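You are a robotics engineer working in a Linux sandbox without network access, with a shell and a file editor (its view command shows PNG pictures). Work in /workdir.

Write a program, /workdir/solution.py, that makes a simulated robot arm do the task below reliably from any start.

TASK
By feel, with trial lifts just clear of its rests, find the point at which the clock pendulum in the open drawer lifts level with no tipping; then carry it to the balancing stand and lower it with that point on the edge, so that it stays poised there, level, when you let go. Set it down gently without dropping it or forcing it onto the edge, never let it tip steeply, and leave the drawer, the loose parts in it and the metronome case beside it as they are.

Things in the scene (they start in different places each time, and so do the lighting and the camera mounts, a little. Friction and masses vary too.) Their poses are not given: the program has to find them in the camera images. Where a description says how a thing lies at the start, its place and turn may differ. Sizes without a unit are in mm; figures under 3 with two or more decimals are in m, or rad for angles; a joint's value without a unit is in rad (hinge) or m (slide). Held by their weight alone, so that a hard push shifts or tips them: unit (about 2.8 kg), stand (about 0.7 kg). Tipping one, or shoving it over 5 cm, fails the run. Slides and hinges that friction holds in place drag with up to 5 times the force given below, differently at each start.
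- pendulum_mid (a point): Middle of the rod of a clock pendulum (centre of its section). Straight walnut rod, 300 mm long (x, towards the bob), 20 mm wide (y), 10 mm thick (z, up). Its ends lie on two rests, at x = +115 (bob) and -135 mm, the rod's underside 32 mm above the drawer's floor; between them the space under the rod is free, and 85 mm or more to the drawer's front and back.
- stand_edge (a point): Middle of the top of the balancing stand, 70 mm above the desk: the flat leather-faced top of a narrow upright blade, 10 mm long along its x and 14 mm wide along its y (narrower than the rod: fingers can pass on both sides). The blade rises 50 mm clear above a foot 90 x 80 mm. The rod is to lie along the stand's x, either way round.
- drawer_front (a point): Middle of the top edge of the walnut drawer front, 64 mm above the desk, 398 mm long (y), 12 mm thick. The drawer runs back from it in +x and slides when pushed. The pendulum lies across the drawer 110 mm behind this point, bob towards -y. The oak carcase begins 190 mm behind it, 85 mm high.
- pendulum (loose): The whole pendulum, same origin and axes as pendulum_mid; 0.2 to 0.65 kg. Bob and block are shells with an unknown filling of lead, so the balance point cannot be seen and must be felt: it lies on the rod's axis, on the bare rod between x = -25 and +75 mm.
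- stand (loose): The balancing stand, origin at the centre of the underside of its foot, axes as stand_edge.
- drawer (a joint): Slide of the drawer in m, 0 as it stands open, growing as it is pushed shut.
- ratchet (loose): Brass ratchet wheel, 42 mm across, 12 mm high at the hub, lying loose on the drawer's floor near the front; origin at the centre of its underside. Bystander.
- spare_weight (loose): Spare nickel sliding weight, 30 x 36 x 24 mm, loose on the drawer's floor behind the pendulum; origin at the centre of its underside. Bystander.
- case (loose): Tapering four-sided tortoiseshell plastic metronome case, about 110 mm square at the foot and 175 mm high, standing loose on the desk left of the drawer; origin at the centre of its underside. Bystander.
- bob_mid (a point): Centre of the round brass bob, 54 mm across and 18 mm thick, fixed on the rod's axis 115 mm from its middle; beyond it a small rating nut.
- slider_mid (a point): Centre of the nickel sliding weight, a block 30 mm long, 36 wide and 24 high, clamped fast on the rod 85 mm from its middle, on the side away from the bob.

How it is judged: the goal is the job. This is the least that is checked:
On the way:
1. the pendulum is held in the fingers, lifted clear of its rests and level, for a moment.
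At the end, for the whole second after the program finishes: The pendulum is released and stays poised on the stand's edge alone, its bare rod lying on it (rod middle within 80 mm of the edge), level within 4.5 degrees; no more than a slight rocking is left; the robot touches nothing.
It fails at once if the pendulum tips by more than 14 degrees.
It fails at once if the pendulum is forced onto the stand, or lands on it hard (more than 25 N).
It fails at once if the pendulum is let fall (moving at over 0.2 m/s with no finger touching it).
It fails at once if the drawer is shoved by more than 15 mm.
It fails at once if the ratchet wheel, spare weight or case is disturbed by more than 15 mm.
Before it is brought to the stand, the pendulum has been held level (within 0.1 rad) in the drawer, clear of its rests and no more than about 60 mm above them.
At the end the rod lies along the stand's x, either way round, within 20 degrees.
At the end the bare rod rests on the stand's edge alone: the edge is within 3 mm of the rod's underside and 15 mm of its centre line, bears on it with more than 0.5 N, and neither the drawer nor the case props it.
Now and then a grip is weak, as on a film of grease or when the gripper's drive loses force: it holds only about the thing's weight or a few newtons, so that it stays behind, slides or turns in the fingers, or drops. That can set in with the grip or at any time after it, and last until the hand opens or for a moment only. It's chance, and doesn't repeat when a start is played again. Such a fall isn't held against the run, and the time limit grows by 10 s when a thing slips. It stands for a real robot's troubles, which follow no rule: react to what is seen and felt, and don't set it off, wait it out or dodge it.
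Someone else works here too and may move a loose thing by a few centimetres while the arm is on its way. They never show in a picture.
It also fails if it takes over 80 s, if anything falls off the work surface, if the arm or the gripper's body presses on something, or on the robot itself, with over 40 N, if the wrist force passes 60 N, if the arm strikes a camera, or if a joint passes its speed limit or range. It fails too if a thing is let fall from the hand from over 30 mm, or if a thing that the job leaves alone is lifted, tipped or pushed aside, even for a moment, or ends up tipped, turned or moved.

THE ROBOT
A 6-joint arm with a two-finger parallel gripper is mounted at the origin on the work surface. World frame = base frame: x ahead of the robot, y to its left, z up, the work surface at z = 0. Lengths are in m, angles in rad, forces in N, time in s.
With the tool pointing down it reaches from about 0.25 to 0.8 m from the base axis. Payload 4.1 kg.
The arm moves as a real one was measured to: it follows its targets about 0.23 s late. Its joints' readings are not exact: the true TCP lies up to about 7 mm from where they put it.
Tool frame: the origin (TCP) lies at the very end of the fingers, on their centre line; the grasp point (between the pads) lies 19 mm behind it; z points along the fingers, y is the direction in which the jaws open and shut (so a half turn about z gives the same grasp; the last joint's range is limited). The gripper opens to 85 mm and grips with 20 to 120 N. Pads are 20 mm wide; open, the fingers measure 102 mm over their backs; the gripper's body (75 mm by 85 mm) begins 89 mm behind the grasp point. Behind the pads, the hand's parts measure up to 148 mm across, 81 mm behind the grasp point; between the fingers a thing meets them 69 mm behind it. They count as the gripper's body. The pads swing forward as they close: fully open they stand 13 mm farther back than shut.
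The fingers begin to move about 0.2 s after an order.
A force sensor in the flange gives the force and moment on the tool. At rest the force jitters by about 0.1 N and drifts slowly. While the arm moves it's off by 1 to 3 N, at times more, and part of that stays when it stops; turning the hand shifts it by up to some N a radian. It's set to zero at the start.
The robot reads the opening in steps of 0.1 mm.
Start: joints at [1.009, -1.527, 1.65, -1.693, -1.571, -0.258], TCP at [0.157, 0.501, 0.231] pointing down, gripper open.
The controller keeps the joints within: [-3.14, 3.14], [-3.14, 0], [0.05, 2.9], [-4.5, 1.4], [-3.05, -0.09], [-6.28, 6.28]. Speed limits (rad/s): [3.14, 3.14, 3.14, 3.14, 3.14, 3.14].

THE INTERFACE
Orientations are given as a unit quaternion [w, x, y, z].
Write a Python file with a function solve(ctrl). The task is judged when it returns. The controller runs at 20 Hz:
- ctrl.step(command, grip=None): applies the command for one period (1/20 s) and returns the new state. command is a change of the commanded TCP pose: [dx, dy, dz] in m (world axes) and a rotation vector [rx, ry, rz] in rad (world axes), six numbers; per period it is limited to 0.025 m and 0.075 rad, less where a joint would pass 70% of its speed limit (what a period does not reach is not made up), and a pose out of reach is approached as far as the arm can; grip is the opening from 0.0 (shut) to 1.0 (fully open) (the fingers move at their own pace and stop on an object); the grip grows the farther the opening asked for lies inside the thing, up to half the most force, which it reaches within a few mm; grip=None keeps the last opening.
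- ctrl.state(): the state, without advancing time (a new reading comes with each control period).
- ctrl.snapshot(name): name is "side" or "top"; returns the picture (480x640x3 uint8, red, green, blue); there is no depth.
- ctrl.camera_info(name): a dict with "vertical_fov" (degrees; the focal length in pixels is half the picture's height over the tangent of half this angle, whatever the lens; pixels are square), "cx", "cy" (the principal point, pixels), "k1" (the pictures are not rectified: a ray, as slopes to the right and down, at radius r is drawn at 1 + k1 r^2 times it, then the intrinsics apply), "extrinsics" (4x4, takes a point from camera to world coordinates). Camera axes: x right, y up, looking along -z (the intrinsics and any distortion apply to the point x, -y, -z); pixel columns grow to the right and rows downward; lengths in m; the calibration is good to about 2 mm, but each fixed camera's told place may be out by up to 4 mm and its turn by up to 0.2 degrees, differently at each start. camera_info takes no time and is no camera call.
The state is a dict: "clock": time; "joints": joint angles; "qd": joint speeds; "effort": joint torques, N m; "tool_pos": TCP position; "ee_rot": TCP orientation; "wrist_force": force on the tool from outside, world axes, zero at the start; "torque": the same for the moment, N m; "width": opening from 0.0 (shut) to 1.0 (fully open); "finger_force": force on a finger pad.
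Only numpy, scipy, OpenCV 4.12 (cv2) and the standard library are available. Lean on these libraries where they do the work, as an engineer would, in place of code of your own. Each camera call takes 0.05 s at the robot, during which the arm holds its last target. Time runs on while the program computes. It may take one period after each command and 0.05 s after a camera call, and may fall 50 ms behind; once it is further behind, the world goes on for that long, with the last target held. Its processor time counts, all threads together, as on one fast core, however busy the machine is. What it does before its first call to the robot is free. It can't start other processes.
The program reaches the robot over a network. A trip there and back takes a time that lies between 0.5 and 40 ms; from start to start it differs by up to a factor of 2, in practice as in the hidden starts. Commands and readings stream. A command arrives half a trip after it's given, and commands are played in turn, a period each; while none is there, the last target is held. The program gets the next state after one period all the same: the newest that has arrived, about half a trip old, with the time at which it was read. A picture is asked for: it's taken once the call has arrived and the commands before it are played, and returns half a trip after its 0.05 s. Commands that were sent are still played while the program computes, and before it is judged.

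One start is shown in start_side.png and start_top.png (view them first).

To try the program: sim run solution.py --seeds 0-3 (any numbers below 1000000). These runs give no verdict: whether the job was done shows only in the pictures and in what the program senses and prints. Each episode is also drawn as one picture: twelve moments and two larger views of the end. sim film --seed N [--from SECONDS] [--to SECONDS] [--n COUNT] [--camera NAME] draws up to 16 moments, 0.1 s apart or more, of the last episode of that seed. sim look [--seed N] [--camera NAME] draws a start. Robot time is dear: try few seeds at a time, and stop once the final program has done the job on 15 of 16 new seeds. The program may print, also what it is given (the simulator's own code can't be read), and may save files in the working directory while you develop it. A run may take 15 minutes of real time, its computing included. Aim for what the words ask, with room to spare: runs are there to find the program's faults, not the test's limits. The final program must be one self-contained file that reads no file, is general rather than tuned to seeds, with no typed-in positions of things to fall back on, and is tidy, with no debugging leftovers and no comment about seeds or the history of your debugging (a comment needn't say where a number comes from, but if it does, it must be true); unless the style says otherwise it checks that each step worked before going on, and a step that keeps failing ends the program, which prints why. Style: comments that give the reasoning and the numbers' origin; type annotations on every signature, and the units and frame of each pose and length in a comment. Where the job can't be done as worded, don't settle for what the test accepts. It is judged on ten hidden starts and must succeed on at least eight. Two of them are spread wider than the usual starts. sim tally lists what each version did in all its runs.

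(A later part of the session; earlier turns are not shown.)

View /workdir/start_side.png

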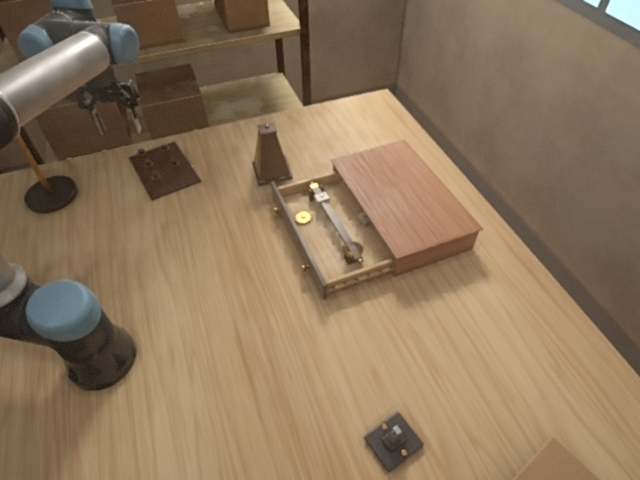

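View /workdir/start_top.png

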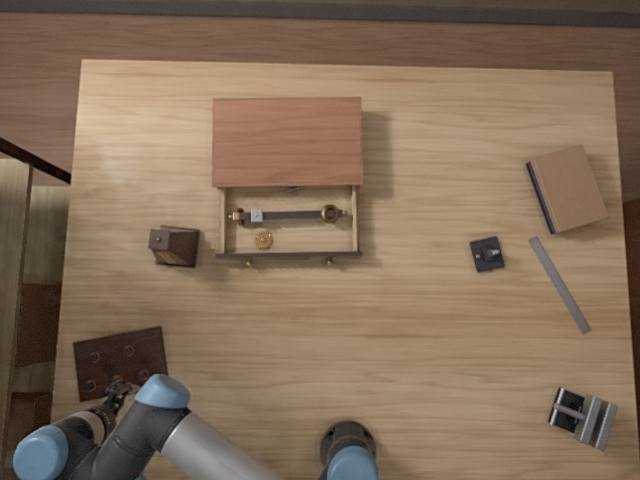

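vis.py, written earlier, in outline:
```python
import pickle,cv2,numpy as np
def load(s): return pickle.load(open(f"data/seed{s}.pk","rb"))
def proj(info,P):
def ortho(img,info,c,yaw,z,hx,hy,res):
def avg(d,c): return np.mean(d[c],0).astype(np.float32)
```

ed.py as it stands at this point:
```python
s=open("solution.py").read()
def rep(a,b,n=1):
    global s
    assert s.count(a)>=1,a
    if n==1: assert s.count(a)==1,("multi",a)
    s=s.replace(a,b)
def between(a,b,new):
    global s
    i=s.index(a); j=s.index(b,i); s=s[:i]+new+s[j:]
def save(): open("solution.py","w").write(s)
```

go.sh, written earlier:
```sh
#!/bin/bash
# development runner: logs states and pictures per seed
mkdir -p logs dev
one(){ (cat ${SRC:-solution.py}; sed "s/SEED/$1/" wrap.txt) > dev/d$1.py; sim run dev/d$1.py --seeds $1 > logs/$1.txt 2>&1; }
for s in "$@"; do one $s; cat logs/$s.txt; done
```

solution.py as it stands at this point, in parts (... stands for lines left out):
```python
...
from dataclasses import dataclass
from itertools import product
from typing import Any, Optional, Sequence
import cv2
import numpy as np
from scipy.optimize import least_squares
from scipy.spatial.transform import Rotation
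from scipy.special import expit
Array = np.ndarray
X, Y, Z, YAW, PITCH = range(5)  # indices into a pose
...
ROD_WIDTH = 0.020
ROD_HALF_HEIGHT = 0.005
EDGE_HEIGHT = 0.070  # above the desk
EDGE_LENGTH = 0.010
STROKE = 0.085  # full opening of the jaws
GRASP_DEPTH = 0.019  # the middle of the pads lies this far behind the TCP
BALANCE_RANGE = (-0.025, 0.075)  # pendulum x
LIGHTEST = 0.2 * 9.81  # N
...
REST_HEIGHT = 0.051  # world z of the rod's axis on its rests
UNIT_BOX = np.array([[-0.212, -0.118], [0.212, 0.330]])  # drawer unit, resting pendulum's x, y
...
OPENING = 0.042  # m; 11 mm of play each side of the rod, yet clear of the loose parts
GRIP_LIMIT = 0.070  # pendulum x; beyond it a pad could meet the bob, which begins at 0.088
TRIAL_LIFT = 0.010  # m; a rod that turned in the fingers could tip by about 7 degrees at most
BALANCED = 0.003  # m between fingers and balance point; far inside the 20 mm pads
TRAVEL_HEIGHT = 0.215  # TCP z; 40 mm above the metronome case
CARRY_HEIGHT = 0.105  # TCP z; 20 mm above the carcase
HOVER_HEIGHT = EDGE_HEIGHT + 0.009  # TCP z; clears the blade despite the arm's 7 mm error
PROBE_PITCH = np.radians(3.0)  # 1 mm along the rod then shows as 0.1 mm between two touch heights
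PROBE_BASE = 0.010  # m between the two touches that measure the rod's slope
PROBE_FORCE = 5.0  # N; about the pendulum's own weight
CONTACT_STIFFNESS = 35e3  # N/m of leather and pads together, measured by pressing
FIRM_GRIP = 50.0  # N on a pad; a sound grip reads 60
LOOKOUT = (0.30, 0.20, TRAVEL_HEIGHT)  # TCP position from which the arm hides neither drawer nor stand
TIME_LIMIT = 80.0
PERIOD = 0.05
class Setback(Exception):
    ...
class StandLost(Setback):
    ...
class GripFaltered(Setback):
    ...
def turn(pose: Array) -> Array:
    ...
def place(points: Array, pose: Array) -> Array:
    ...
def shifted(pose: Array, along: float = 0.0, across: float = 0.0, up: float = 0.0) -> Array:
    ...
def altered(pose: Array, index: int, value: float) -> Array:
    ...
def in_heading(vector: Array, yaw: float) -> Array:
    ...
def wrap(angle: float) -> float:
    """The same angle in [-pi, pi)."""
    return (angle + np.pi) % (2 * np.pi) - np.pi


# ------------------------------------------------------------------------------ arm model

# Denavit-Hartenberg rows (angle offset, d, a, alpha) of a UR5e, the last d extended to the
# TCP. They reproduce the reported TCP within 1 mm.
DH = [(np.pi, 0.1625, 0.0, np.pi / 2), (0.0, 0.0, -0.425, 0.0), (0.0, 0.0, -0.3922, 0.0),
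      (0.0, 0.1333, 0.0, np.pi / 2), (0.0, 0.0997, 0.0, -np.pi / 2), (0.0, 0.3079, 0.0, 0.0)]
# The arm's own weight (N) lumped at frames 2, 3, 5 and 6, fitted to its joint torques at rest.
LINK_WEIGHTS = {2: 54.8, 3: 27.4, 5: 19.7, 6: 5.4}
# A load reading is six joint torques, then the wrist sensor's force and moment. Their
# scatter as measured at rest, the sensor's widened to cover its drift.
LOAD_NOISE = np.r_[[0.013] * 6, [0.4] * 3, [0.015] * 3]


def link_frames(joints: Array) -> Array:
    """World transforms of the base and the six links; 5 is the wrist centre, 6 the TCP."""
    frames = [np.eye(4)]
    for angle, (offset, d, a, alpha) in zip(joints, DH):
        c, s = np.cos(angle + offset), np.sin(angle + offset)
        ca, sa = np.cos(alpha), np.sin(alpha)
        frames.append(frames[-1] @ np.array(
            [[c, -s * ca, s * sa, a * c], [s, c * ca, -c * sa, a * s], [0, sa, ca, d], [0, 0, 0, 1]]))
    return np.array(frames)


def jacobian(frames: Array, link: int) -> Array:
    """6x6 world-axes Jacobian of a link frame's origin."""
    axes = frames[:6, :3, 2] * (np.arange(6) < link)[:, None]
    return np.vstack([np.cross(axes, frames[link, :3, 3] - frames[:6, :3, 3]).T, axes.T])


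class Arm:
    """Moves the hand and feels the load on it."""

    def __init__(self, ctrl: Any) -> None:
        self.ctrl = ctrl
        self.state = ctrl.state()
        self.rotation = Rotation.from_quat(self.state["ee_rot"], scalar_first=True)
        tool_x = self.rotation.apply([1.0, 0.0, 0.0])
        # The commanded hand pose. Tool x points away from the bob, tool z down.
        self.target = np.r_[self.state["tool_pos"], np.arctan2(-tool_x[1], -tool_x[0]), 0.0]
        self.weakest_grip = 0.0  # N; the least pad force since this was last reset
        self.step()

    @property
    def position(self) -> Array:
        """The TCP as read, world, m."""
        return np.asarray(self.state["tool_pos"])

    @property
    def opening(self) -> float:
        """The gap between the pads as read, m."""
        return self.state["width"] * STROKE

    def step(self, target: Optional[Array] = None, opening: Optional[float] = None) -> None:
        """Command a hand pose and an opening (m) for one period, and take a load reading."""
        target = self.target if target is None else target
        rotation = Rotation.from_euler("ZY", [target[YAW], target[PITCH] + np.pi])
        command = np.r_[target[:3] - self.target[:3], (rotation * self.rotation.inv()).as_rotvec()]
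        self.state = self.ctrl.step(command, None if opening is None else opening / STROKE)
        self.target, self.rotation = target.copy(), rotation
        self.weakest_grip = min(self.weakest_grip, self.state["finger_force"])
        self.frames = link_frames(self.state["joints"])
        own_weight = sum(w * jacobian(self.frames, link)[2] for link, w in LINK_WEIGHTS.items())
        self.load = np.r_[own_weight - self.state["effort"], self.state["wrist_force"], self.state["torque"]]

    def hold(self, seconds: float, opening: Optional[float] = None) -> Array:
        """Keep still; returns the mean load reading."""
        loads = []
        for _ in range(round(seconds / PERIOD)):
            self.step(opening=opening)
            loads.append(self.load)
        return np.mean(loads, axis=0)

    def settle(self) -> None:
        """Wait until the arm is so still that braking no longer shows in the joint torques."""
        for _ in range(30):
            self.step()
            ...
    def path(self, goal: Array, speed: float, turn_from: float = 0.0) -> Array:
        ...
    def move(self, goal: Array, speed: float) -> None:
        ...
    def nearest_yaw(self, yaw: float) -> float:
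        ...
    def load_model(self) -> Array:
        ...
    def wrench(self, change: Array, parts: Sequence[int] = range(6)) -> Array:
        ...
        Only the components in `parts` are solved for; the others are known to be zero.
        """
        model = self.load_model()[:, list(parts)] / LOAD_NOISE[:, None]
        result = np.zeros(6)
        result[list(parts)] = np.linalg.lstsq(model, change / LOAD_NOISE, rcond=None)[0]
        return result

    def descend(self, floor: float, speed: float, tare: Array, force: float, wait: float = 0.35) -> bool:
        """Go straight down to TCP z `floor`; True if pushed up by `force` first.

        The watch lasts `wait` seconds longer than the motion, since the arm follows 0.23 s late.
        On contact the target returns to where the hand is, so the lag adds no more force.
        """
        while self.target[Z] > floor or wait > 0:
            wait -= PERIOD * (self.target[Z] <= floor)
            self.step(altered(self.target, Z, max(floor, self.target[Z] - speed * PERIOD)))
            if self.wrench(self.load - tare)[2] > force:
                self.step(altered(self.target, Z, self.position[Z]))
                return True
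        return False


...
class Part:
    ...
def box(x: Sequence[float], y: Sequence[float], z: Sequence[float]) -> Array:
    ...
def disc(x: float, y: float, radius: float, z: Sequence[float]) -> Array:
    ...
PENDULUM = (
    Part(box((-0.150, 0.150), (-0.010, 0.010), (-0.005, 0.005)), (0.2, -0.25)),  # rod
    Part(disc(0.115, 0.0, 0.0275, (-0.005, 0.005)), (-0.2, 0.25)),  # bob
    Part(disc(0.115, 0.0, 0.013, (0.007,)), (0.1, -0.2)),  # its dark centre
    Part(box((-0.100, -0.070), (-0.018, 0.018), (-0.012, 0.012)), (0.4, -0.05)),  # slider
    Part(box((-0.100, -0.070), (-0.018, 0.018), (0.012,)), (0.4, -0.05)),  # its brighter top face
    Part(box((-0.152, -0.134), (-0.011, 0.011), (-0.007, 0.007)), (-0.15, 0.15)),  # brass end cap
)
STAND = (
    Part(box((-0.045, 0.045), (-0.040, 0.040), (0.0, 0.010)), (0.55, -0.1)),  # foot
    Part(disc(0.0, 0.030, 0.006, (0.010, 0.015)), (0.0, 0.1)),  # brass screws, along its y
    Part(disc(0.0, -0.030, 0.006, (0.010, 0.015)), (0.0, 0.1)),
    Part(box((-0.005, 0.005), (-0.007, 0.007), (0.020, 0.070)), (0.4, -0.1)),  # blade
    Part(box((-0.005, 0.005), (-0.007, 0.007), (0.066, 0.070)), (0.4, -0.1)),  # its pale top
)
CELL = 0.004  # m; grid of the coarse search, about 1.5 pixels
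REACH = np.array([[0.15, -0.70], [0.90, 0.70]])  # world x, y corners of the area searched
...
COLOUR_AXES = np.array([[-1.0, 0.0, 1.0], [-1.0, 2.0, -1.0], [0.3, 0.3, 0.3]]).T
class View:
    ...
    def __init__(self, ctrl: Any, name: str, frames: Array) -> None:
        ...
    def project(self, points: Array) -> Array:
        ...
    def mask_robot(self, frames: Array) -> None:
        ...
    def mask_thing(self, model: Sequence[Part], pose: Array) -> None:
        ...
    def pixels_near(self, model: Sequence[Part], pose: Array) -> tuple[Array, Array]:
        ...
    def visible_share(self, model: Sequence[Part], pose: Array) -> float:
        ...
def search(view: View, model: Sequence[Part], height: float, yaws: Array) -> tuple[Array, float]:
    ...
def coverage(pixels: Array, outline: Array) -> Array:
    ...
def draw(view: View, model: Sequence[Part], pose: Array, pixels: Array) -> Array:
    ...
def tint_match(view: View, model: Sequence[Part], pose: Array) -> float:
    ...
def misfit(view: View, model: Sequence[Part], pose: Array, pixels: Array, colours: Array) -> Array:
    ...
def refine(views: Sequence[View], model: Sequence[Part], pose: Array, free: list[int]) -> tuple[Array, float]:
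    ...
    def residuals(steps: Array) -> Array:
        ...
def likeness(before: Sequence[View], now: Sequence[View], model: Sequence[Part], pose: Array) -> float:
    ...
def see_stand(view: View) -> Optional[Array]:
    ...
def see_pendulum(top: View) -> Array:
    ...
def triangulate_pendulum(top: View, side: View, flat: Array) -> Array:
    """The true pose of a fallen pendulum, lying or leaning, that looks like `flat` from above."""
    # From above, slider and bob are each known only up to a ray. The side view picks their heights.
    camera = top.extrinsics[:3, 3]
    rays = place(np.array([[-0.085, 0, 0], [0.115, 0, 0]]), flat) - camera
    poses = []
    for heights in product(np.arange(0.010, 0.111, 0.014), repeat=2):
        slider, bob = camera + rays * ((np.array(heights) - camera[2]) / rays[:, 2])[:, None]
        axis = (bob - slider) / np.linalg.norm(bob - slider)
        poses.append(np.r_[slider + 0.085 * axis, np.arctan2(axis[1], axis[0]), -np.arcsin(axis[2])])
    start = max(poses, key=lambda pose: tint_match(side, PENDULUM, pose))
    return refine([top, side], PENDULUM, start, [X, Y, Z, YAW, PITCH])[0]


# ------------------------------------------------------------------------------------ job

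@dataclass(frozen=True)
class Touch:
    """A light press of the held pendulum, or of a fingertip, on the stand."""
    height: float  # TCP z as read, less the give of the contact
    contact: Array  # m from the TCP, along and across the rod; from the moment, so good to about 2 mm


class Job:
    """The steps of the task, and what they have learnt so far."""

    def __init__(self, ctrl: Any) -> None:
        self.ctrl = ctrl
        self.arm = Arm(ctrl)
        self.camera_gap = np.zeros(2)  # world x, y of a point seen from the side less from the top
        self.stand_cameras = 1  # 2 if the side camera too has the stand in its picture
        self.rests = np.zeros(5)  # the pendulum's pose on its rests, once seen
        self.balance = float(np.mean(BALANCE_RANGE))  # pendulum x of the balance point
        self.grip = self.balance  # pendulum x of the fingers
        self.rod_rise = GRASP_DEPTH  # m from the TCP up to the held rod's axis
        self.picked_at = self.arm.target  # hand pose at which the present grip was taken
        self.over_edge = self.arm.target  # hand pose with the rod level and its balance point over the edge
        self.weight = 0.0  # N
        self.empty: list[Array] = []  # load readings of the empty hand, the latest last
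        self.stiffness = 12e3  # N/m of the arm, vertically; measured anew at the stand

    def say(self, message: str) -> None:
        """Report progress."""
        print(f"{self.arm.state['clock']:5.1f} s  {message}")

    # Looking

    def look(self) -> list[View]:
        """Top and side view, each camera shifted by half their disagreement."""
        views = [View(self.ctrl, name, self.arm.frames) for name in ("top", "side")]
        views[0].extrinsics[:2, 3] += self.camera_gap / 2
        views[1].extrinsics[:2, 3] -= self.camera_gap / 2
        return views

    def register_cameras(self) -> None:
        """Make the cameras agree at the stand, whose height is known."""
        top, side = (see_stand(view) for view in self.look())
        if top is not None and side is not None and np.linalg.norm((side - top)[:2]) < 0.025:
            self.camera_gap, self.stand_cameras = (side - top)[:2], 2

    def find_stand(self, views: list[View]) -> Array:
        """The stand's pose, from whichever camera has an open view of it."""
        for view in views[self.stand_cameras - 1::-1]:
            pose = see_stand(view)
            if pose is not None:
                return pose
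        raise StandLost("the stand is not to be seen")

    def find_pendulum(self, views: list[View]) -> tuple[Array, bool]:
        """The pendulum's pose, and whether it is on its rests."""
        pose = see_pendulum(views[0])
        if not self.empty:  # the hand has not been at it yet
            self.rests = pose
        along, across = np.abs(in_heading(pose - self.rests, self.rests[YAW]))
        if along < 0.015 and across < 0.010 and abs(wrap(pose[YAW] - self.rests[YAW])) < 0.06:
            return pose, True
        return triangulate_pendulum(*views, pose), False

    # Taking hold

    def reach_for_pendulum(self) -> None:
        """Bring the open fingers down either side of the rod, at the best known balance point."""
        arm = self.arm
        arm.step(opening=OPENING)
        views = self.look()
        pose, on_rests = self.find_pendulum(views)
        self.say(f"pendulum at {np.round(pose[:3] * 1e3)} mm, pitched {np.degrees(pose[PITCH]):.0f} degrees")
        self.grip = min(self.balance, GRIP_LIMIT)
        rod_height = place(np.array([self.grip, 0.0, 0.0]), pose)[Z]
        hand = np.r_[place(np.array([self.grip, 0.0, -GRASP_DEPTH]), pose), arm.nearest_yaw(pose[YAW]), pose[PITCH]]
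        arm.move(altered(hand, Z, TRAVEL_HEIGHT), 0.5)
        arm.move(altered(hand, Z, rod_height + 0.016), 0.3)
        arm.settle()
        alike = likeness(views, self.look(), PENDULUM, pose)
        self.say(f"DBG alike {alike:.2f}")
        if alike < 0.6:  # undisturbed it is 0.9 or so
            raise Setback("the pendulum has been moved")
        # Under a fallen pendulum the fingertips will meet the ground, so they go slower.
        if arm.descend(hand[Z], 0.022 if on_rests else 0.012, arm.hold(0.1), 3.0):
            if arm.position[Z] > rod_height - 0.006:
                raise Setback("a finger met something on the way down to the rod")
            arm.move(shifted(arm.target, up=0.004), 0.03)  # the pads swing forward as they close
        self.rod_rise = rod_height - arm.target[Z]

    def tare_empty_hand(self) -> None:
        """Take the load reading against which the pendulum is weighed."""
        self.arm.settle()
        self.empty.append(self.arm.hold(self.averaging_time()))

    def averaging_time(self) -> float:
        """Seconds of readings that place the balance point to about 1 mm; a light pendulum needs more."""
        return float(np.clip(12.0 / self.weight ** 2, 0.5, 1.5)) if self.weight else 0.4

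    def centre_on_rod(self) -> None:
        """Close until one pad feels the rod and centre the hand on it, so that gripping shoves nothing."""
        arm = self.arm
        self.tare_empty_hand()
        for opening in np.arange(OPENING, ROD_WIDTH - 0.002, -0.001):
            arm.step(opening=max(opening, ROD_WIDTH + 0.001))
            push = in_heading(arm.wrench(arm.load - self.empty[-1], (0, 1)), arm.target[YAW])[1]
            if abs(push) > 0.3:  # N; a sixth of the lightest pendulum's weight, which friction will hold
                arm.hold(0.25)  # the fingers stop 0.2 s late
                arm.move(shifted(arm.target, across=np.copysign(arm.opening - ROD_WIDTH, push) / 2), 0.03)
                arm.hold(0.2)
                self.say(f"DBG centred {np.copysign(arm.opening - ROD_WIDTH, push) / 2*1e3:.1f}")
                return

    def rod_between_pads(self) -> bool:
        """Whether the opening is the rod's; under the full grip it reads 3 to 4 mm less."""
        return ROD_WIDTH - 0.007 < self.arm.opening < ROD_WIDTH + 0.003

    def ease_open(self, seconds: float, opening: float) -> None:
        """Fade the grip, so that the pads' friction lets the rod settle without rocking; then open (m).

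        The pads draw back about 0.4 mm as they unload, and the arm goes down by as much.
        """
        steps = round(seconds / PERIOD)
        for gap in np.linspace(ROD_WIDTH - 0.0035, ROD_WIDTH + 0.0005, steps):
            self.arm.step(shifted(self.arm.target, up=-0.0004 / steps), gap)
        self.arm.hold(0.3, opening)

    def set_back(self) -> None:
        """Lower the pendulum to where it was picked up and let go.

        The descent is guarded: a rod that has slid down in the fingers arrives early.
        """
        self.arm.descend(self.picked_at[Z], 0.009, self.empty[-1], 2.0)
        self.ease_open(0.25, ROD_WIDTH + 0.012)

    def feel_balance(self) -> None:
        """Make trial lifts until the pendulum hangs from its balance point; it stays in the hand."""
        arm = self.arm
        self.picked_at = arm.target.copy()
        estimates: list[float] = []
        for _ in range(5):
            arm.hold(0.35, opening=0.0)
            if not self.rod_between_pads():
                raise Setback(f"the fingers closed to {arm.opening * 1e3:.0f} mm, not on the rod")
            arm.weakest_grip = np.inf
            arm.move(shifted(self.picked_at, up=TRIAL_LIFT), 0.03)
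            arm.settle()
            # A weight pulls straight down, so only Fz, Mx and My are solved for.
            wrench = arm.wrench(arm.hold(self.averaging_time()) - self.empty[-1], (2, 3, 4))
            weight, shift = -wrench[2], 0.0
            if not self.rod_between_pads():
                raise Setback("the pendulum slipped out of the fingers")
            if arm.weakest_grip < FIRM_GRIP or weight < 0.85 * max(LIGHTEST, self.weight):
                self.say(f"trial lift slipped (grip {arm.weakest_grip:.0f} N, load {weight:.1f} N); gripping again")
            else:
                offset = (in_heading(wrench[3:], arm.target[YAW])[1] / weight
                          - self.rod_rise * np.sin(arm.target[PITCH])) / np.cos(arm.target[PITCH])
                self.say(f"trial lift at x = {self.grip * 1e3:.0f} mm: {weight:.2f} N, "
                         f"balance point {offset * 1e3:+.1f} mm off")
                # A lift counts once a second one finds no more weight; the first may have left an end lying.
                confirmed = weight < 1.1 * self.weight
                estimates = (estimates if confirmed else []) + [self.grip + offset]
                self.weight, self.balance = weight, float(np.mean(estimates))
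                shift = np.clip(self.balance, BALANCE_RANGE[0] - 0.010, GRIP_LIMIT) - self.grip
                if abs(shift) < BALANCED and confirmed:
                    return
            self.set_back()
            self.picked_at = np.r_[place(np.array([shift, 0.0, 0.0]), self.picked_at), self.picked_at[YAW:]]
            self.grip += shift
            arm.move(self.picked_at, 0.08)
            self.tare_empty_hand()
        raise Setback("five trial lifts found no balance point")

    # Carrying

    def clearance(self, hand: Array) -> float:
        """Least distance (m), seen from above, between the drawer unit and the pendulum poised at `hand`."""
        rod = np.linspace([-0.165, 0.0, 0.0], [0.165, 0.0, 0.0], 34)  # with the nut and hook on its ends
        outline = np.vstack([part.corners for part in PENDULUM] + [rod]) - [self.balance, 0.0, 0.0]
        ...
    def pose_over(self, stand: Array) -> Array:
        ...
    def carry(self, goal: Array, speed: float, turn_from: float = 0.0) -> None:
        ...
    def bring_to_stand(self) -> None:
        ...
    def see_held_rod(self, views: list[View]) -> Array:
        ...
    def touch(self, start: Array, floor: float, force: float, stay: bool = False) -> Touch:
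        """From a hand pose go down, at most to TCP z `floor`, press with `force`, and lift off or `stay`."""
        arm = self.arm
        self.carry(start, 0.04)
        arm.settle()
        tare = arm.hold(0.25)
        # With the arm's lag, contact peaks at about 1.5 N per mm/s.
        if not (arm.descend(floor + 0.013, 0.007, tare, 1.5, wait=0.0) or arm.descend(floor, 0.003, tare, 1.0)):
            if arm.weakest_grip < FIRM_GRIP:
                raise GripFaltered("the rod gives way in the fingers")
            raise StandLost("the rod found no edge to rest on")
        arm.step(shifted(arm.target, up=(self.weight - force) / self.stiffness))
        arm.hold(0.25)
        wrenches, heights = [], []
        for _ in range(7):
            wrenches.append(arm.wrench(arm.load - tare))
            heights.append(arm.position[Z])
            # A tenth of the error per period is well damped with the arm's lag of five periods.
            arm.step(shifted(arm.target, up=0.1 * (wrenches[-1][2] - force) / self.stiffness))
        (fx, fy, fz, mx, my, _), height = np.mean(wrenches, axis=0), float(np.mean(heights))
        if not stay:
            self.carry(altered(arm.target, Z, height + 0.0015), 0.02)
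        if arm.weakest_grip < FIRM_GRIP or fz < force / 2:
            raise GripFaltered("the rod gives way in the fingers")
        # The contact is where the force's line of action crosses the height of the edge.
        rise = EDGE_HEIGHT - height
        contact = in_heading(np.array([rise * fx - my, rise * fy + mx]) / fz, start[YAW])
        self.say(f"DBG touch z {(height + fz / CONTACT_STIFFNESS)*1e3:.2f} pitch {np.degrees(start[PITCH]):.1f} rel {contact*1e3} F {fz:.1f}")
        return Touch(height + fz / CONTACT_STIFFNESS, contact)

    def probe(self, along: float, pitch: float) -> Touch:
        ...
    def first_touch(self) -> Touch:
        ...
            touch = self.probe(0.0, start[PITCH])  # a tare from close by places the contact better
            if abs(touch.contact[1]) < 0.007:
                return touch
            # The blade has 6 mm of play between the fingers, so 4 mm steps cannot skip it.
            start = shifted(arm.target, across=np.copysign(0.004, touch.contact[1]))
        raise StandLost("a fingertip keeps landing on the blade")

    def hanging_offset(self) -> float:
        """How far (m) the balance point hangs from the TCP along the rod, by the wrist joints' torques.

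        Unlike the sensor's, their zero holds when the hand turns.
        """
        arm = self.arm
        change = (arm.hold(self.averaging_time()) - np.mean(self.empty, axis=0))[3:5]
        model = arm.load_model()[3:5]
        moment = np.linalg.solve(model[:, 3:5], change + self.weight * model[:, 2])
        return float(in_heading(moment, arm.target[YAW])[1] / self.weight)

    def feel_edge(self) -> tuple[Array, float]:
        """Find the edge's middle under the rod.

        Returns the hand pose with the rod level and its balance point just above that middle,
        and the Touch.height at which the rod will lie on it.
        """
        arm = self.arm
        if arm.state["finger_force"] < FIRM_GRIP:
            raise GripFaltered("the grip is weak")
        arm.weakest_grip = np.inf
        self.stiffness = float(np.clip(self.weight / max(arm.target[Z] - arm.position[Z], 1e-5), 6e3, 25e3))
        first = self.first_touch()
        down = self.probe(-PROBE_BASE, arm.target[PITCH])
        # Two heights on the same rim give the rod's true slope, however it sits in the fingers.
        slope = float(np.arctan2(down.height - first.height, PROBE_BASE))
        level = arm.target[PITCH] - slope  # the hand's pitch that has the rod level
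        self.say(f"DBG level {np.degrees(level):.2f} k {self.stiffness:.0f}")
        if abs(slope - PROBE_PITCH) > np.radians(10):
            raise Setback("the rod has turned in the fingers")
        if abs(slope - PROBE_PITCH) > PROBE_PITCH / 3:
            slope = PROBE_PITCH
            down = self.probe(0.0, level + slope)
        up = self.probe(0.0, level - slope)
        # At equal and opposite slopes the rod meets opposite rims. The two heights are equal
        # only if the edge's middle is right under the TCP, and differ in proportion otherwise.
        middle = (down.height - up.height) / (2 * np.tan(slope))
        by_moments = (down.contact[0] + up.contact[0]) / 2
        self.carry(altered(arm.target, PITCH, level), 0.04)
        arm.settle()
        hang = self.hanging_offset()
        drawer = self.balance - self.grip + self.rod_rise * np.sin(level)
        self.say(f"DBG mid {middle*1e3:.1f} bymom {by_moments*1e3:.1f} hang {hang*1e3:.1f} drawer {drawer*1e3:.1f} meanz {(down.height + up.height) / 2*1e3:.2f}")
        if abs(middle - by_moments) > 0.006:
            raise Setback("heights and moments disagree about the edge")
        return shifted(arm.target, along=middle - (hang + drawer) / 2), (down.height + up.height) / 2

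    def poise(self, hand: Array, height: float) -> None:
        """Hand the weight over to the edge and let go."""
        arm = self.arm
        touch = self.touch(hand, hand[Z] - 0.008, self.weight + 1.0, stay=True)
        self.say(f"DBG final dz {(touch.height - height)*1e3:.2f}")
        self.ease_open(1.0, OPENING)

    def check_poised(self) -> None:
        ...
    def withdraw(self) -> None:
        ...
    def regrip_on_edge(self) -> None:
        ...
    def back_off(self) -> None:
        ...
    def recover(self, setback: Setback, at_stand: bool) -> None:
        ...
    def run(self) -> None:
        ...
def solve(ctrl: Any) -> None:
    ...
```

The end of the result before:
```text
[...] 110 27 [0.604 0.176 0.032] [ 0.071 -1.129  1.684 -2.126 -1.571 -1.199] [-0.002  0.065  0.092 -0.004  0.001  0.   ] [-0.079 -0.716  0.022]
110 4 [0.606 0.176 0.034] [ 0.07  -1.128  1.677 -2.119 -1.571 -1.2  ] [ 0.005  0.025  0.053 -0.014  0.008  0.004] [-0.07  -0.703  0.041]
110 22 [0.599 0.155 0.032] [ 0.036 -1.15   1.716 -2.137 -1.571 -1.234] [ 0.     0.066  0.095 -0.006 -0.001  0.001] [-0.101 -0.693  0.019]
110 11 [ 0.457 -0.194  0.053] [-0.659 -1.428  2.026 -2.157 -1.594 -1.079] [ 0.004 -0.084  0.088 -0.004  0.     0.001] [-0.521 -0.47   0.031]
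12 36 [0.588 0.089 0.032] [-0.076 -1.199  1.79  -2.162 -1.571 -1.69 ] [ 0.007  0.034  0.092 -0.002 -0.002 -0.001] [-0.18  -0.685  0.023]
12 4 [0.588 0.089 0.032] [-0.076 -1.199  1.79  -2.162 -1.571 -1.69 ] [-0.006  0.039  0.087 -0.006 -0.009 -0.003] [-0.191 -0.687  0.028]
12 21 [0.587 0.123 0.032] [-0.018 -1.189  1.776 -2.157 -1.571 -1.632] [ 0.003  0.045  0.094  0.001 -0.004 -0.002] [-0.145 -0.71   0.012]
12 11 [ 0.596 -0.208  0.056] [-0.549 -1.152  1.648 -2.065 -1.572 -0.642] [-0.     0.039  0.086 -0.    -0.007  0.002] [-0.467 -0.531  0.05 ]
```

```bash
cd /workdir; cat > g3.py <<'E'
import pickle,glob,numpy as np
import solution as S
np.set_printoptions(precision=3,suppress=True,linewidth=220)
def reg(q):
    fr=S.link_frames(q); c=[S.jacobian(fr,k)[2] for k in (2,3,5,6)]
    c+=[np.sin(q[1])*np.array([0,1,0,0,0,0]),np.sin(q[1]+q[2])*np.array([0,1,1,0,0,0])]
    return np.array(c).T,fr
A=[];b=[];L={}
for f in (0,101,2,3,4,5,7,8,110,12,6,9,11,10):
    log,_=pickle.load(open(f"logs/{f}.pk","rb")); qd=np.array([l["qd"] for l in log])
    for i,l in enumerate(log):
        l["still"]=np.abs(qd[max(0,i-6):i+2]).max()<.005
        l["free"]=all(x["finger_force"]==0 for x in log[max(0,i-3):i+2])
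        if l["still"] and l["free"]: A.append(reg(l["joints"])[0]); b.append(l["effort"])
    L[f]=log
from vis import load
for s in range(20): st=load(s)["state"]; A.append(reg(st["joints"])[0]); b.append(st["effort"])
A=np.array(A);b=np.array(b); k=[0,1,2,4,5]
w=np.insert(np.linalg.lstsq(A[...,k].reshape(-1,5),(b-5.4*A[...,3]).ravel(),rcond=None)[0],3,5.4); print(w,len(b),(b-A@w).mean(0),(b-A@w).std(0),(b-A@w)[-20:].mean(0))
for f,log in L.items():
    ok=[i for i,l in enumerate(log) if l["still"] and l["finger_force"]>50 and -.0008<l["tool_pos"][2]-l["cmd"][2]<-.0001 and log[i-6]["cmd"][2]==l["cmd"][2]]
    for name,idx in (("drawer",[i for i in ok if log[i]["tool_pos"][2]<.045][-12:]),("stand",[i for i in ok if log[i]["tool_pos"][2]>.05])):
        if not idx: continue
        R=[]
        for i in idx:
            a,fr=reg(log[i]["joints"]); W=np.linalg.solve(S.jacobian(fr,6).T,a@w-log[i]["effort"])
            yaw=np.arctan2(-fr[6,1,0],-fr[6,0,0]); az=np.arctan2(fr[5,1,3],fr[5,0,3]); F=W[:3]; M=W[3:]
            R.append(np.r_[-F[2],S.in_heading(F,az)/F[2]*1e3,S.in_heading(F,yaw)/F[2]*1e3,S.in_heading(np.array([-M[1],M[0]])/F[2],yaw)*1e3])
        print(f,name,len(idx),"W, dir(rad,tan) dir(along,across) line(along,across)",np.mean(R,0).round(1))
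E
python3 g3.py
```

```text
[53.593 27.39  19.741  5.4    0.261  0.197] 959 [ 0.001 -0.    -0.     0.    -0.002  0.001] [0.015 0.016 0.015 0.015 0.014 0.015] [-0.001  0.001 -0.002 -0.003 -0.003 -0.   ]
0 drawer 12 W, dir(rad,tan) dir(along,across) line(along,across) [  4.2 -12.5   3.4  12.9   0.3  -5.3  -1.2]
0 stand 59 W, dir(rad,tan) dir(along,across) line(along,across) [ 4.2 -7.4  1.7  7.1  2.8 -1.4 -1.6]
101 drawer 12 W, dir(rad,tan) dir(along,across) line(along,across) [  5.5 -10.5   0.4  10.5  -0.2  -3.6   0.6]
101 stand 47 W, dir(rad,tan) dir(along,across) line(along,across) [ 5.5 -7.7 -1.7  5.5  5.6 -0.7 -0. ]
2 drawer 12 W, dir(rad,tan) dir(along,across) line(along,across) [ 4.3  1.  -0.6 -1.1 -0.1  1.2  0.8]
2 stand 47 W, dir(rad,tan) dir(along,across) line(along,across) [ 4.3 -8.6 -0.5  5.   7.  -0.8 -1.6]
3 drawer 12 W, dir(rad,tan) dir(along,across) line(along,across) [ 5.2 -8.1 -0.5  7.   4.3  0.4  4.3]
3 stand 38 W, dir(rad,tan) dir(along,across) line(along,across) [ 5.1 -4.2 -1.1 -0.5  4.3 -1.   1. ]
4 drawer 12 W, dir(rad,tan) dir(along,across) line(along,across) [  4.1 -14.   -0.2  13.2   4.6  -2.4  -2.1]
4 stand 41 W, dir(rad,tan) dir(along,across) line(along,across) [ 4.1 -5.2 -0.8  0.1  5.2 -0.3 -2.9]
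5 drawer 12 W, dir(rad,tan) dir(along,across) line(along,across) [  5.1 -11.1  -3.4   9.    7.3  -1.1  -0.7]
5 stand 37 W, dir(rad,tan) dir(along,across) line(along,across) [ 5.1 -8.4 -2.   2.9  8.1 -0.5 -0.8]
7 drawer 12 W, dir(rad,tan) dir(along,across) line(along,across) [  3.1 -10.    3.    9.8   3.6  -5.8  -3.5]
7 stand 46 W, dir(rad,tan) dir(along,across) line(along,across) [ 3.1 -7.3  2.5  4.2  6.5 -1.5 -2.3]
8 drawer 12 W, dir(rad,tan) dir(along,across) line(along,across) [ 2.5 -9.  -3.3  8.8  3.7 -0.9 -3.1]
8 stand 51 W, dir(rad,tan) dir(along,across) line(along,across) [ 2.5 -4.4 -0.8 -0.2 -4.5 -0.7 -3.1]
110 drawer 12 W, dir(rad,tan) dir(along,across) line(along,across) [ 3.9 -6.5 -3.9  3.5  6.7  1.3 -7.6]
110 stand 37 W, dir(rad,tan) dir(along,across) line(along,across) [ 3.9 -8.9 -2.1  5.1  7.6  0.  -7.3]
12 drawer 12 W, dir(rad,tan) dir(along,across) line(along,across) [  3.8 -10.6   1.8  10.8  -0.1  -1.6   2.5]
12 stand 44 W, dir(rad,tan) dir(along,across) line(along,across) [  3.8 -11.2   1.4   5.9   9.6  -1.4  -0.4]
6 drawer 12 W, dir(rad,tan) dir(along,across) line(along,across) [ 4.8 -8.8 -3.6  8.3  4.5 -0.8  2. ]
9 drawer 12 W, dir(rad,tan) dir(along,across) line(along,across) [ 5.6 -9.4  2.5  8.5 -4.8 -1.5  3.6]
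9 stand 4 W, dir(rad,tan) dir(along,across) line(along,across) [  5.6 -13.7   1.8   3.2  -5.3  -0.6   3. ]
11 drawer 12 W, dir(rad,tan) dir(along,across) line(along,across) [ 3.9 -2.7  2.3  2.8 -2.2 -1.7  2.1]
10 drawer 12 W, dir(rad,tan) dir(along,across) line(along,across) [  3.9 -13.1  -1.9  10.1   8.5  -2.1  -2.6]
10 stand 72 W, dir(rad,tan) dir(along,across) line(along,across) [ 3.9 -1.8  2.6  3.1 -0.7 -0.5  2.3]
```

```bash
cd /workdir; cat > g4.py <<'E'
import pickle,glob,numpy as np,re
import solution as S
from scipy.optimize import least_squares
from scipy.spatial.transform import Rotation as Rot
np.set_printoptions(precision=3,suppress=True,linewidth=220)
from vis import load
L={};E=[];H=[]
def groups(idx): return [g for g in np.split(np.array(idx,int),np.nonzero(np.diff(idx)>1)[0]+1) if len(g)>=2]
def mean(log,g): return dict(q=np.mean([log[i]["joints"] for i in g],0),e=np.mean([log[i]["effort"] for i in g],0),n=len(g),t=log[g[0]]["clock"],z=log[g[0]]["tool_pos"][2],R=Rot.from_quat(log[g[0]]["ee_rot"],scalar_first=True).as_matrix())
for f in (0,101,2,3,4,5,7,8,110,12,6,9,11):
    log,_=pickle.load(open(f"logs/{f}.pk","rb")); qd=np.array([l["qd"] for l in log]); L[f]=log
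    st=[np.abs(qd[max(0,i-6):i+2]).max()<.005 for i in range(len(log))]
    E+=[mean(log,g) for g in groups([i for i in range(len(log)) if st[i] and all(x["finger_force"]==0 for x in log[max(0,i-3):i+2])])]
    ok=[i for i,l in enumerate(log) if st[i] and l["finger_force"]>55 and -.0008<l["tool_pos"][2]-l["cmd"][2]<-.0001 and log[i-4]["cmd"][2]==l["cmd"][2]]
    H+=[dict(mean(log,g),f=f) for g in groups(ok)]
E+=[dict(q=load(0)["state"]["joints"],e=np.mean([load(s)["state"]["effort"] for s in range(20)],0),n=20)]
def model(x,q):
    fr=S.link_frames(q+[0,x[4],x[5],x[6],x[7],0]); return sum(w*S.jacobian(fr,k)[2] for k,w in zip((2,3,5,6),x[:4])),fr
def hang(x,h):
    g,fr=model(x,h["q"]); J=S.jacobian(fr,6).T[:,2:5]; w=np.linalg.lstsq(J,g-h["e"],rcond=None)[0]; return w,J@w-(g-h["e"])
def res(x,useH): 
    r=[(model(x,s["q"])[0]-s["e"])*np.sqrt(s["n"]) for s in E]
    if useH: r+=[hang(x,h)[1]*np.sqrt(h["n"]) for h in H]
    return np.r_[np.concatenate(r)/.014,(x[3]-5.4)/.1,x[6]/.02]
for u in (0,1):
    r=least_squares(res,[54,27,19.7,5.4,0,0,0,0],args=(u,),x_scale=[1,1,1,1,.001,.001,.001,.001],loss="soft_l1",f_scale=2); x=r.x
    print(x[:4],x[4:]*1e3,np.sqrt(np.diag(np.linalg.inv(r.jac.T@r.jac)))*[1,1,1,1,1e3,1e3,1e3,1e3],r.fun.std())
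x[6]=-x[4]-x[5]; x[2]=x[2]
r=least_squares(lambda y:res(np.r_[y[:6],-y[4]-y[5],y[6]],1),np.delete(x,6),x_scale=[1,1,1,1,.001,.001,.001],loss="soft_l1",f_scale=2); y=r.x; x=np.r_[y[:6],-y[4]-y[5],y[6]]; print(x[:4],x[4:]*1e3,r.fun.std())
for f in L:
    out={}
    for h in H:
        if h["f"]==f:
            w,_=hang(x,h); yaw=np.arctan2(-h["R"][1,0],-h["R"][0,0]); az=h["q"][0]
            c=S.in_heading(w[1:],yaw)[1]/-w[0]-.019*h["R"][2,0]
            if h["z"]<.045: out["d"]=[(c,h["n"],yaw-az,S.in_heading(w[1:],yaw)[0]/w[0])]
            else: out.setdefault("s",[]).append((c,h["n"],yaw-az,S.in_heading(w[1:],yaw)[0]/w[0]))
    print(f,*[f"{k}: {np.average([a[0] for a in v],weights=[a[1] for a in v])*1e3:5.1f} lat {np.average([a[3] for a in v],weights=[a[1] for a in v])*1e3:5.1f} n{sum(a[1] for a in v)} cos {np.cos(v[-1][2]):5.2f} sin {np.sin(v[-1][2]):5.2f} |" for k,v in out.items()],np.array([a[0] for a in out.get("s",[])]).round(4)*1e3)
E
python3 g4.py
```

```text
[53.596 27.246 19.886  5.403] [ 5.771  3.899 -0.763 -1.127] [ 0.01   0.31   0.333  0.096  0.039  0.153 18.313  0.325] 1.2152715431669203
[53.598 27.147 19.988  5.398] [ 5.79   3.909  4.873 -1.131] [ 0.009  0.2    0.225  0.095  0.033  0.151 11.708  0.325] 0.9816994589425685
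[53.598 27.393 19.732  5.408] [ 5.791  3.902 -9.693 -1.118] 0.9824867907282739
0 d:  -1.3 lat  -0.3 n13 cos -0.05 sin -1.00 | s:  -1.4 lat  -1.3 n58 cos -0.36 sin -0.93 | [-3.4 -3.   0.5 -0.9]
101 d:  -0.3 lat   0.0 n13 cos  0.20 sin -0.98 | s:   1.1 lat  -1.4 n47 cos -0.34 sin -0.94 | [0.1 1.9 0.6 1.4 1.3]
2 d:  -0.0 lat  -1.0 n12 cos -0.39 sin -0.92 | s:  -0.0 lat  -1.4 n47 cos -0.64 sin -0.76 | [ 0.5  0.1 -2.6 -1.1  4.  -0.3 -0.2]
3 d:   1.1 lat  -3.3 n9 cos -0.27 sin -0.96 | s:   1.8 lat   0.5 n38 cos -0.92 sin -0.38 | [1.6 1.3 3.2 1.6 2. ]
4 d:  -1.6 lat  -2.2 n13 cos -0.10 sin -1.00 | s:  -1.8 lat  -0.5 n41 cos -0.93 sin -0.38 | [-1.2 -2.9  0.9 -2.8 -2. ]
5 d:   1.0 lat  -1.6 n9 cos -0.13 sin -0.99 | s:   1.1 lat  -1.1 n37 cos -0.71 sin -0.71 | [ 1.4  0.2  3.7  0.6 -0.6]
7 d:  -2.8 lat  -0.5 n24 cos -0.40 sin -0.92 | s:  -0.3 lat  -0.7 n46 cos -0.91 sin -0.42 | [ 0.9 -1.7 -2.4 -1.4 -0.2  2.5]
8 d:  -3.7 lat  -3.8 n29 cos  0.16 sin -0.99 | s:  -4.0 lat   1.7 n51 cos  0.90 sin  0.44 | [-3.1 -6.8 -2.3 -5.4 -3.9 -2.5]
110 d:  -6.1 lat  -2.3 n15 cos -0.33 sin -0.94 | s:  -5.3 lat  -2.3 n37 cos -0.47 sin -0.88 | [-7.5 -3.5 -4.3 -7.2 -3.9 -9.6]
12 d:   1.9 lat  -1.7 n15 cos  0.06 sin -1.00 | s:   2.4 lat  -1.5 n44 cos -0.80 sin -0.60 | [-0.8  3.8  0.3  2.9]
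6 d:  -1.1 lat  -1.7 n9 cos  0.15 sin -0.99 | []
9 d:  -0.9 lat  -0.3 n9 cos  0.43 sin -0.90 | s:   1.0 lat   0.4 n3 cos  0.78 sin  0.62 | [1.]
11 d:   1.2 lat   0.8 n15 cos  0.21 sin -0.98 | []
```

```bash
cd /workdir; cat > g5.py <<'E'
import pickle,numpy as np, solution as S
from scipy.optimize import least_squares
from scipy.spatial.transform import Rotation as Rot
D=[l for f in (1,8,10,12) for l in pickle.load(open(f"logs/{f}.pk","rb"))[0][::15]]
def r(x):
    S.DH[:]=[(np.pi,x[0],0,np.pi/2),(0,0,-x[1],0),(0,0,-x[2],0),(0,x[3],0,np.pi/2),(0,x[4],0,-np.pi/2),(0,x[5],0,0)]
    return np.concatenate([S.link_frames(l["joints"])[6,:3,3]-l["tool_pos"] for l in D])*1e3
s=least_squares(r,[.1625,.425,.3922,.1333,.0997,.3079]); print(s.x,abs(s.fun).max())
l=D[5]; print((S.link_frames(l["joints"])[6,:3,:3].T@Rot.from_quat(l["ee_rot"],scalar_first=True).as_matrix()).round(3))
E
python3 g5.py
```

```text
[0.163    0.425    0.392    0.134    0.1      0.308526] 3.3306690738754696e-13
[[ 0.  1. -0.]
 [-1.  0.  0.]
 [ 0.  0.  1.]]
```

```bash
cd /workdir; cat > p6.py <<'E'
from ed import *
between("# Denavit-Hartenberg","# The arm's own weight",'''# Denavit-Hartenberg rows (angle offset, d, a, alpha), fitted to the reported joints and TCP.
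DH = [(np.pi, 0.163, 0.0, np.pi / 2), (0.0, 0.0, -0.425, 0.0), (0.0, 0.0, -0.392, 0.0),
      (0.0, 0.134, 0.0, np.pi / 2), (0.0, 0.100, 0.0, -np.pi / 2), (-np.pi / 2, 0.3085, 0.0, 0.0)]
''')
save()
E
python3 p6.py; python3 g4.py | head -3
```

```text
[53.569 27.352 19.808  5.402] [ 5.771  3.899 -0.964 -1.124] [ 0.01   0.309  0.333  0.096  0.039  0.153 18.314  0.325] 1.2152735868932754
[53.571 27.247 19.916  5.397] [ 5.788  3.91   5.051 -1.128] [ 0.009  0.199  0.225  0.095  0.033  0.151 11.716  0.325] 0.9812728660147068
[53.57  27.496 19.658  5.407] [ 5.789  3.903 -9.692 -1.114] 0.9820857609121815
```

```bash
cd /workdir; cat > p7.py <<'E'
from ed import *
between("# The arm's own weight","# A load reading",'''# Zero errors of the joint readings (rad) and the arm's own weight (N) lumped at frames 2, 3, 5
# and 6, fitted together to the empty arm's joint torques, which they match to their noise. The
# fourth zero is not seen in them and is set to keep the tool upright. Uncorrected, the zeros tilt
# the apparent vertical enough to misplace the edge by 2 mm.
JOINT_ZEROS = np.array([0.0, 0.00579, 0.00390, -0.00969, -0.00111, 0.0])
LINK_WEIGHTS = {2: 53.570, 3: 27.496, 5: 19.658, 6: 5.407}
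''')
rep("# A load reading is six joint torques, then the wrist sensor's force and moment. Their\n# scatter as measured at rest, the sensor's widened to cover its drift.",
"# A load reading is the six joint torques due to outside forces, then the wrist sensor's force and\n# moment. Their scatter as measured at rest, the sensor's widened to cover its drift.")
rep("np.r_[[0.013] * 6","np.r_[[0.014] * 6")
rep("zip(joints, DH)","zip(joints + JOINT_ZEROS, DH)")
rep('"""Moves the hand and feels the load on it."""','"""Moves the hand and feels the load on it. Its positions are corrected for the joints\' zeros."""')
between("        self.rotation = Rotation.from_quat(","    @property\n    def opening",'''        self.frames = link_frames(self.state["joints"])
        self.load = np.zeros(12)
        self.weakest_grip = 0.0  # N; the least pad force since this was last reset
        # What the controller has been told so far, in its own uncorrected terms.
        self.sent_position = np.asarray(self.state["tool_pos"])
        self.sent_rotation = Rotation.from_quat(self.state["ee_rot"], scalar_first=True)
        # The hand pose aimed at. Tool x points away from the bob, tool z down.
        tool_x = self.sent_rotation.apply([1.0, 0.0, 0.0])
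        self.target = np.r_[self.position, np.arctan2(-tool_x[1], -tool_x[0]), 0.0]

    @property
    def position(self) -> Array:
        """The TCP, world, m."""
        return self.frames[6, :3, 3]

''')
between("        rotation = Rotation.from_euler(\"ZY\", [target[YAW]","        self.weakest_grip = min(",'''        position = target[:3] + self.state["tool_pos"] - self.position
        rotation = Rotation.from_euler("ZY", [target[YAW], target[PITCH] + np.pi])
        command = np.r_[position - self.sent_position, (rotation * self.sent_rotation.inv()).as_rotvec()]
        self.state = self.ctrl.step(command, None if opening is None else opening / STROKE)
        self.target, self.sent_position, self.sent_rotation = target.copy(), position, rotation
''')
rep('''    def descend(self''','''    def hanging_load(self, load: Array) -> tuple[float, float]:
        """Weight (N) of what hangs in the still hand, and how far (m) along the rod from the TCP it acts.

        Only the joint torques are used: unlike the sensor's, their zero holds as the arm moves.
        A weight pulls straight down, which leaves Fz, Mx and My to solve for.
        """
        wrench = np.linalg.lstsq(jacobian(self.frames, 6).T[:, 2:5], load[:6], rcond=None)[0]
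        weight = -float(wrench[0])
        return weight, float(in_heading(wrench[1:], self.target[YAW])[1]) / max(weight, 0.1)

    def descend(self''')
rep("        self.empty: list[Array] = []  # load readings of the empty hand, the latest last\n",
    "        self.offsets: list[float] = []  # m from fingers to balance point, per period weighed in this grip\n        self.handled = False  # whether the fingers have been at the pendulum\n")
rep("        if not self.empty:  # the hand has not been at it yet\n","        if not self.handled:\n")
between("    def tare_empty_hand(","    def centre_on_rod(","")
rep("        self.tare_empty_hand()\n        for opening","        self.handled = True\n        arm.settle()\n        tare = arm.hold(0.2)\n        for opening")
rep("arm.load - self.empty[-1], (0, 1)","arm.load - tare, (0, 1)")
between("        self.arm.descend(self.picked_at[Z], 0.009","        self.ease_open(0.25",'''        tare = self.arm.hold(0.1)
        self.arm.descend(self.picked_at[Z], 0.009, tare, self.arm.hanging_load(tare)[0] + 2.0)
''')
between("    def feel_balance(","    # Carrying",'''    def weigh(self, precision: float, longest: float) -> tuple[float, float]:
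        """The hanging weight (N), and the balance point's distance (m) from the fingers along the rod.

        Readings are pooled with this grip's earlier ones until their scatter is down to
        `precision` (m), which takes longer for a light pendulum, but `longest` seconds at most.
        """
        arm = self.arm
        pitch, weights = arm.target[PITCH], []
        while len(weights) < longest / PERIOD:
            weight, offset = arm.hanging_load(arm.hold(0.25))
            weights += [weight] * 5
            self.offsets += [(offset - self.rod_rise * np.sin(pitch)) / np.cos(pitch)] * 5
            if LOAD_NOISE[4] / np.sqrt(len(self.offsets)) < precision * np.mean(weights):
                break
        return float(np.mean(weights)), float(np.mean(self.offsets))

    def feel_balance(self) -> None:
        """Make trial lifts until the pendulum hangs from its balance point; it stays in the hand."""
        arm = self.arm
        self.picked_at = arm.target.copy()
        for _ in range(5):
            arm.hold(0.35, opening=0.0)
            if not self.rod_between_pads():
                raise Setback(f"the fingers closed to {arm.opening * 1e3:.0f} mm, not on the rod")
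            arm.weakest_grip, self.offsets = np.inf, []
            arm.move(shifted(self.picked_at, up=TRIAL_LIFT), 0.03)
            arm.settle()
            weight, offset = self.weigh(0.001, 1.5)
            shift = 0.0
            if not self.rod_between_pads():
                raise Setback("the pendulum slipped out of the fingers")
            if arm.weakest_grip < FIRM_GRIP or weight < 0.85 * max(LIGHTEST, self.weight):
                self.say(f"trial lift slipped (grip {arm.weakest_grip:.0f} N, load {weight:.1f} N); gripping again")
            else:
                self.say(f"trial lift at x = {self.grip * 1e3:.0f} mm: {weight:.2f} N, "
                         f"balance point {offset * 1e3:+.1f} mm off")
                self.weight, self.balance = weight, self.grip + offset
                shift = np.clip(self.balance, BALANCE_RANGE[0] - 0.010, GRIP_LIMIT) - self.grip
                if abs(shift) < BALANCED:
                    return
            self.set_back()
            self.picked_at = np.r_[place(np.array([shift, 0.0, 0.0]), self.picked_at), self.picked_at[YAW:]]
            self.grip += shift
            arm.move(self.picked_at, 0.08)
            arm.hold(0.35)
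        raise Setback("five trial lifts found no balance point")

''')
between("    def hanging_offset(","    def feel_edge(","")
rep('''        arm.weakest_grip = np.inf
        self.stiffness =''','''        if arm.weakest_grip < FIRM_GRIP:
            self.offsets = []  # the rod may have shifted since they were read
        arm.weakest_grip = np.inf
        dr = np.mean(self.offsets) if self.offsets else 0
        self.weight, offset = self.weigh(0.0005, 3.5)
        self.say(f"DBG offset {offset*1e3:.1f} (drawer {dr*1e3:.1f}) n {len(self.offsets)}")
        self.stiffness =''')
rep("if abs(slope - PROBE_PITCH) > PROBE_PITCH / 3:","if not np.radians(2) < slope < np.radians(5):")
between("        self.carry(altered(arm.target, PITCH, level), 0.04)","        if abs(middle - by_moments)",'''        self.say(f"DBG mid {middle*1e3:.1f} bymom {by_moments*1e3:.1f} meanz {(down.height + up.height) / 2*1e3:.2f}")
''')
rep("        return shifted(arm.target, along=middle - (hang + drawer) / 2), (down.height + up.height) / 2",
'''        height = (down.height + up.height) / 2
        self.rod_rise = EDGE_HEIGHT + ROD_HALF_HEIGHT - height
        balance = offset * np.cos(level) + self.rod_rise * np.sin(level)  # from the TCP, horizontally
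        return altered(shifted(arm.target, along=middle - balance), PITCH, level), height''')
save()
E
python3 p7.py; cat > mkx.py <<'E'
import sys
s=open("solution.py").read()
s=s.replace('''        touch = self.touch(hand, hand[Z] - 0.008, self.weight + 1.0, stay=True)
''','''        for d in %s:
            d=d/1e3; arm.weakest_grip=np.inf
            h=shifted(hand,along=-d,up=.0005)
            touch = self.touch(h, hand[Z] - 0.008, self.weight + 1.0, stay=True)
            v=[View(self.ctrl,"side",arm.frames)]
            for gap in np.linspace(ROD_WIDTH - 0.0035, ROD_WIDTH + 0.0005, 20):
                arm.step(shifted(arm.target, up=-0.0004 / 20), gap)
            arm.hold(.25,.023)
            arm.hold(.35,0)
            v.append(View(self.ctrl,"side",arm.frames))
            self.carry(shifted(arm.target,up=.003),.02)
            exp=shifted(h*[1,1,0,1,0],along=-self.grip,up=.075)
            r0=refine(v[:1],PENDULUM,exp,[X,Y,YAW])[0]
            r=[refine([x],PENDULUM,r0,[X,Y,PITCH])[0] for x in v]
            dp=r[1][PITCH]-r[0][PITCH]
            self.say(f"DBG EXP edge-com {d*1e3} tipped {np.degrees(dp):.2f}")
            hand=hand-[0,0,0,0,dp*(abs(dp)>.01)]
        raise SystemExit
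'''%sys.argv[1])
open("x1.py","w").write(s)
E
python3 mkx.py "(0,2,-2,3,-3,4,-4,5,-5)"; SRC=x1.py ./go.sh 10 | grep -v "DBG touch"
```

```text
seed 10: stopped at 0.06 s: the program stopped with an error, or used up its computing time (0.06 s)
  peaks (forces smoothed over 0.04 s; joint_speed as a share of its limit): {'wrist_N': 0.02, 'joint_speed': 0.0}
  printed:
    Traceback (most recent call last):
      File "/workdir/dev/d10.py", line 951, in solve
        try: _solve(c)
             ~~~~~~^^^
      File "/workdir/dev/d10.py", line 936, in solve
        Job(ctrl).run()
        ~~~~~~~~~~~~~^^
      File "/workdir/dev/d10.py", line 913, in run
        self.register_cameras()
        ~~~~~~~~~~~~~~~~~~~~~^^
      File "/workdir/dev/d10.py", line 540, in register_cameras
        top, side = (see_stand(view) for view in self.look())
                                                 ~~~~~~~~~^^
      File "/workdir/dev/d10.py", line 533, in look
        views = [View(self.ctrl, name, self.arm.frames) for name in ("top", "side")]
                 ~~~~^^^^^^^^^^^^^^^^^^^^^^^^^^^^^^^^^^
      File "/workdir/dev/d10.py", line 311, in __init__
        self.rgb = ctrl.snapshot(name).astype(np.float32)
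                   ~~~~~~~~~~~~~^^^^^^
      File "/workdir/dev/d10.py", line 947, in snapshot
        im=ctrl.snapshot(n); s.pics.append((n,im,ctrl.camera_info(n),s.log[-1])); return im
                                                                     ~~~~~^^^^
    IndexError: list index out of range
1 run
```

```bash
cd /workdir; sed -i 's/s.log\[-1\]/ctrl.state()/' wrap.txt; wc -l solution.py; python3 mkx.py "(0,2,-2,3,-3,4,-4,5,-5)"; SRC=x1.py ./go.sh 10
```

```text
919 solution.py
seed 10: stopped at 90.00 s: out of time (90.0 s, 2.12 s of it while the program computed)
  peaks (forces smoothed over 0.04 s; joint_speed as a share of its limit): {'wrist_N': 6.63, 'joint_speed': 0.28}
  printed:
      0.7 s  pendulum at [611. 201.  51.] mm, pitched 0 degrees
      4.8 s  DBG alike 0.97
      9.2 s  DBG centred 2.5
     11.5 s  trial lift at x = 25 mm: 3.91 N, balance point +18.0 mm off
     16.2 s  trial lift at x = 43 mm: 3.92 N, balance point +0.4 mm off
     20.2 s  DBG held q 0.64 pitch 0.0 weakest 60
     20.2 s  DBG alike 0.96 clear 0.067 skew -0 inhand [-2.29  6.88] stand [ 456.1  -187.54] cams 2
     22.4 s  DBG offset -1.3 (drawer 0.4) n 55
     29.6 s  DBG touch z 54.17 pitch 3.0 rel [ 4.37 -4.89] F 4.5
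     32.4 s  DBG touch z 54.91 pitch 3.0 rel [4.98 0.72] F 4.5
     32.4 s  DBG level -1.19 k 13489
     35.8 s  DBG touch z 54.44 pitch -5.4 rel [-1.56 -1.03] F 4.3
     35.8 s  DBG mid 3.2 bymom 1.7 meanz 54.67
     38.6 s  DBG touch z 54.51 pitch -1.2 rel [ 0.71 -5.12] F 5.0
     40.6 s  DBG EXP edge-com 0.0 tipped 0.26
     43.1 s  DBG touch z 54.51 pitch -1.2 rel [ 2.88 -2.12] F 5.1
     45.2 s  DBG EXP edge-com 2.0 tipped -0.29
     47.8 s  DBG touch z 54.51 pitch -1.2 rel [-0.18 -1.88] F 4.8
     49.8 s  DBG EXP edge-com -2.0 tipped 2.60
     52.7 s  DBG touch z 54.54 pitch -3.8 rel [-2.94 -1.42] F 4.9
     54.8 s  DBG EXP edge-com 3.0 tipped 0.01
     56.8 s  setback: the rod gives way in the fingers
     63.8 s  DBG held q 0.66 pitch 0.0 weakest 0
     63.8 s  DBG alike 0.95 clear 0.067 skew 0 inhand [-3.99  7.13] stand [ 456.17 -187.01] cams 2
     66.8 s  DBG offset 0.4 (drawer 0.0) n 55
     73.5 s  DBG touch z 55.15 pitch 3.0 rel [  7.98 -11.89] F 4.7
     76.3 s  DBG touch z 55.55 pitch 3.0 rel [ 9.69 -1.58] F 4.4
     76.3 s  DBG level 0.66 k 13769
     79.5 s  DBG touch z 55.14 pitch -1.7 rel [ 2.75 -3.91] F 4.7
     79.5 s  DBG mid 5.1 bymom 6.2 meanz 55.35
     82.3 s  DBG touch z 55.27 pitch 0.7 rel [-1.4  0.1] F 5.0
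     84.3 s  DBG EXP edge-com 0.0 tipped -0.15
     86.8 s  DBG touch z 55.27 pitch 0.7 rel [3.06 2.05] F 4.9
     88.8 s  DBG EXP edge-com 2.0 tipped -0.21
seed 10 drawn, picture: /workdir/pics/film_48_10.png
1 run
```

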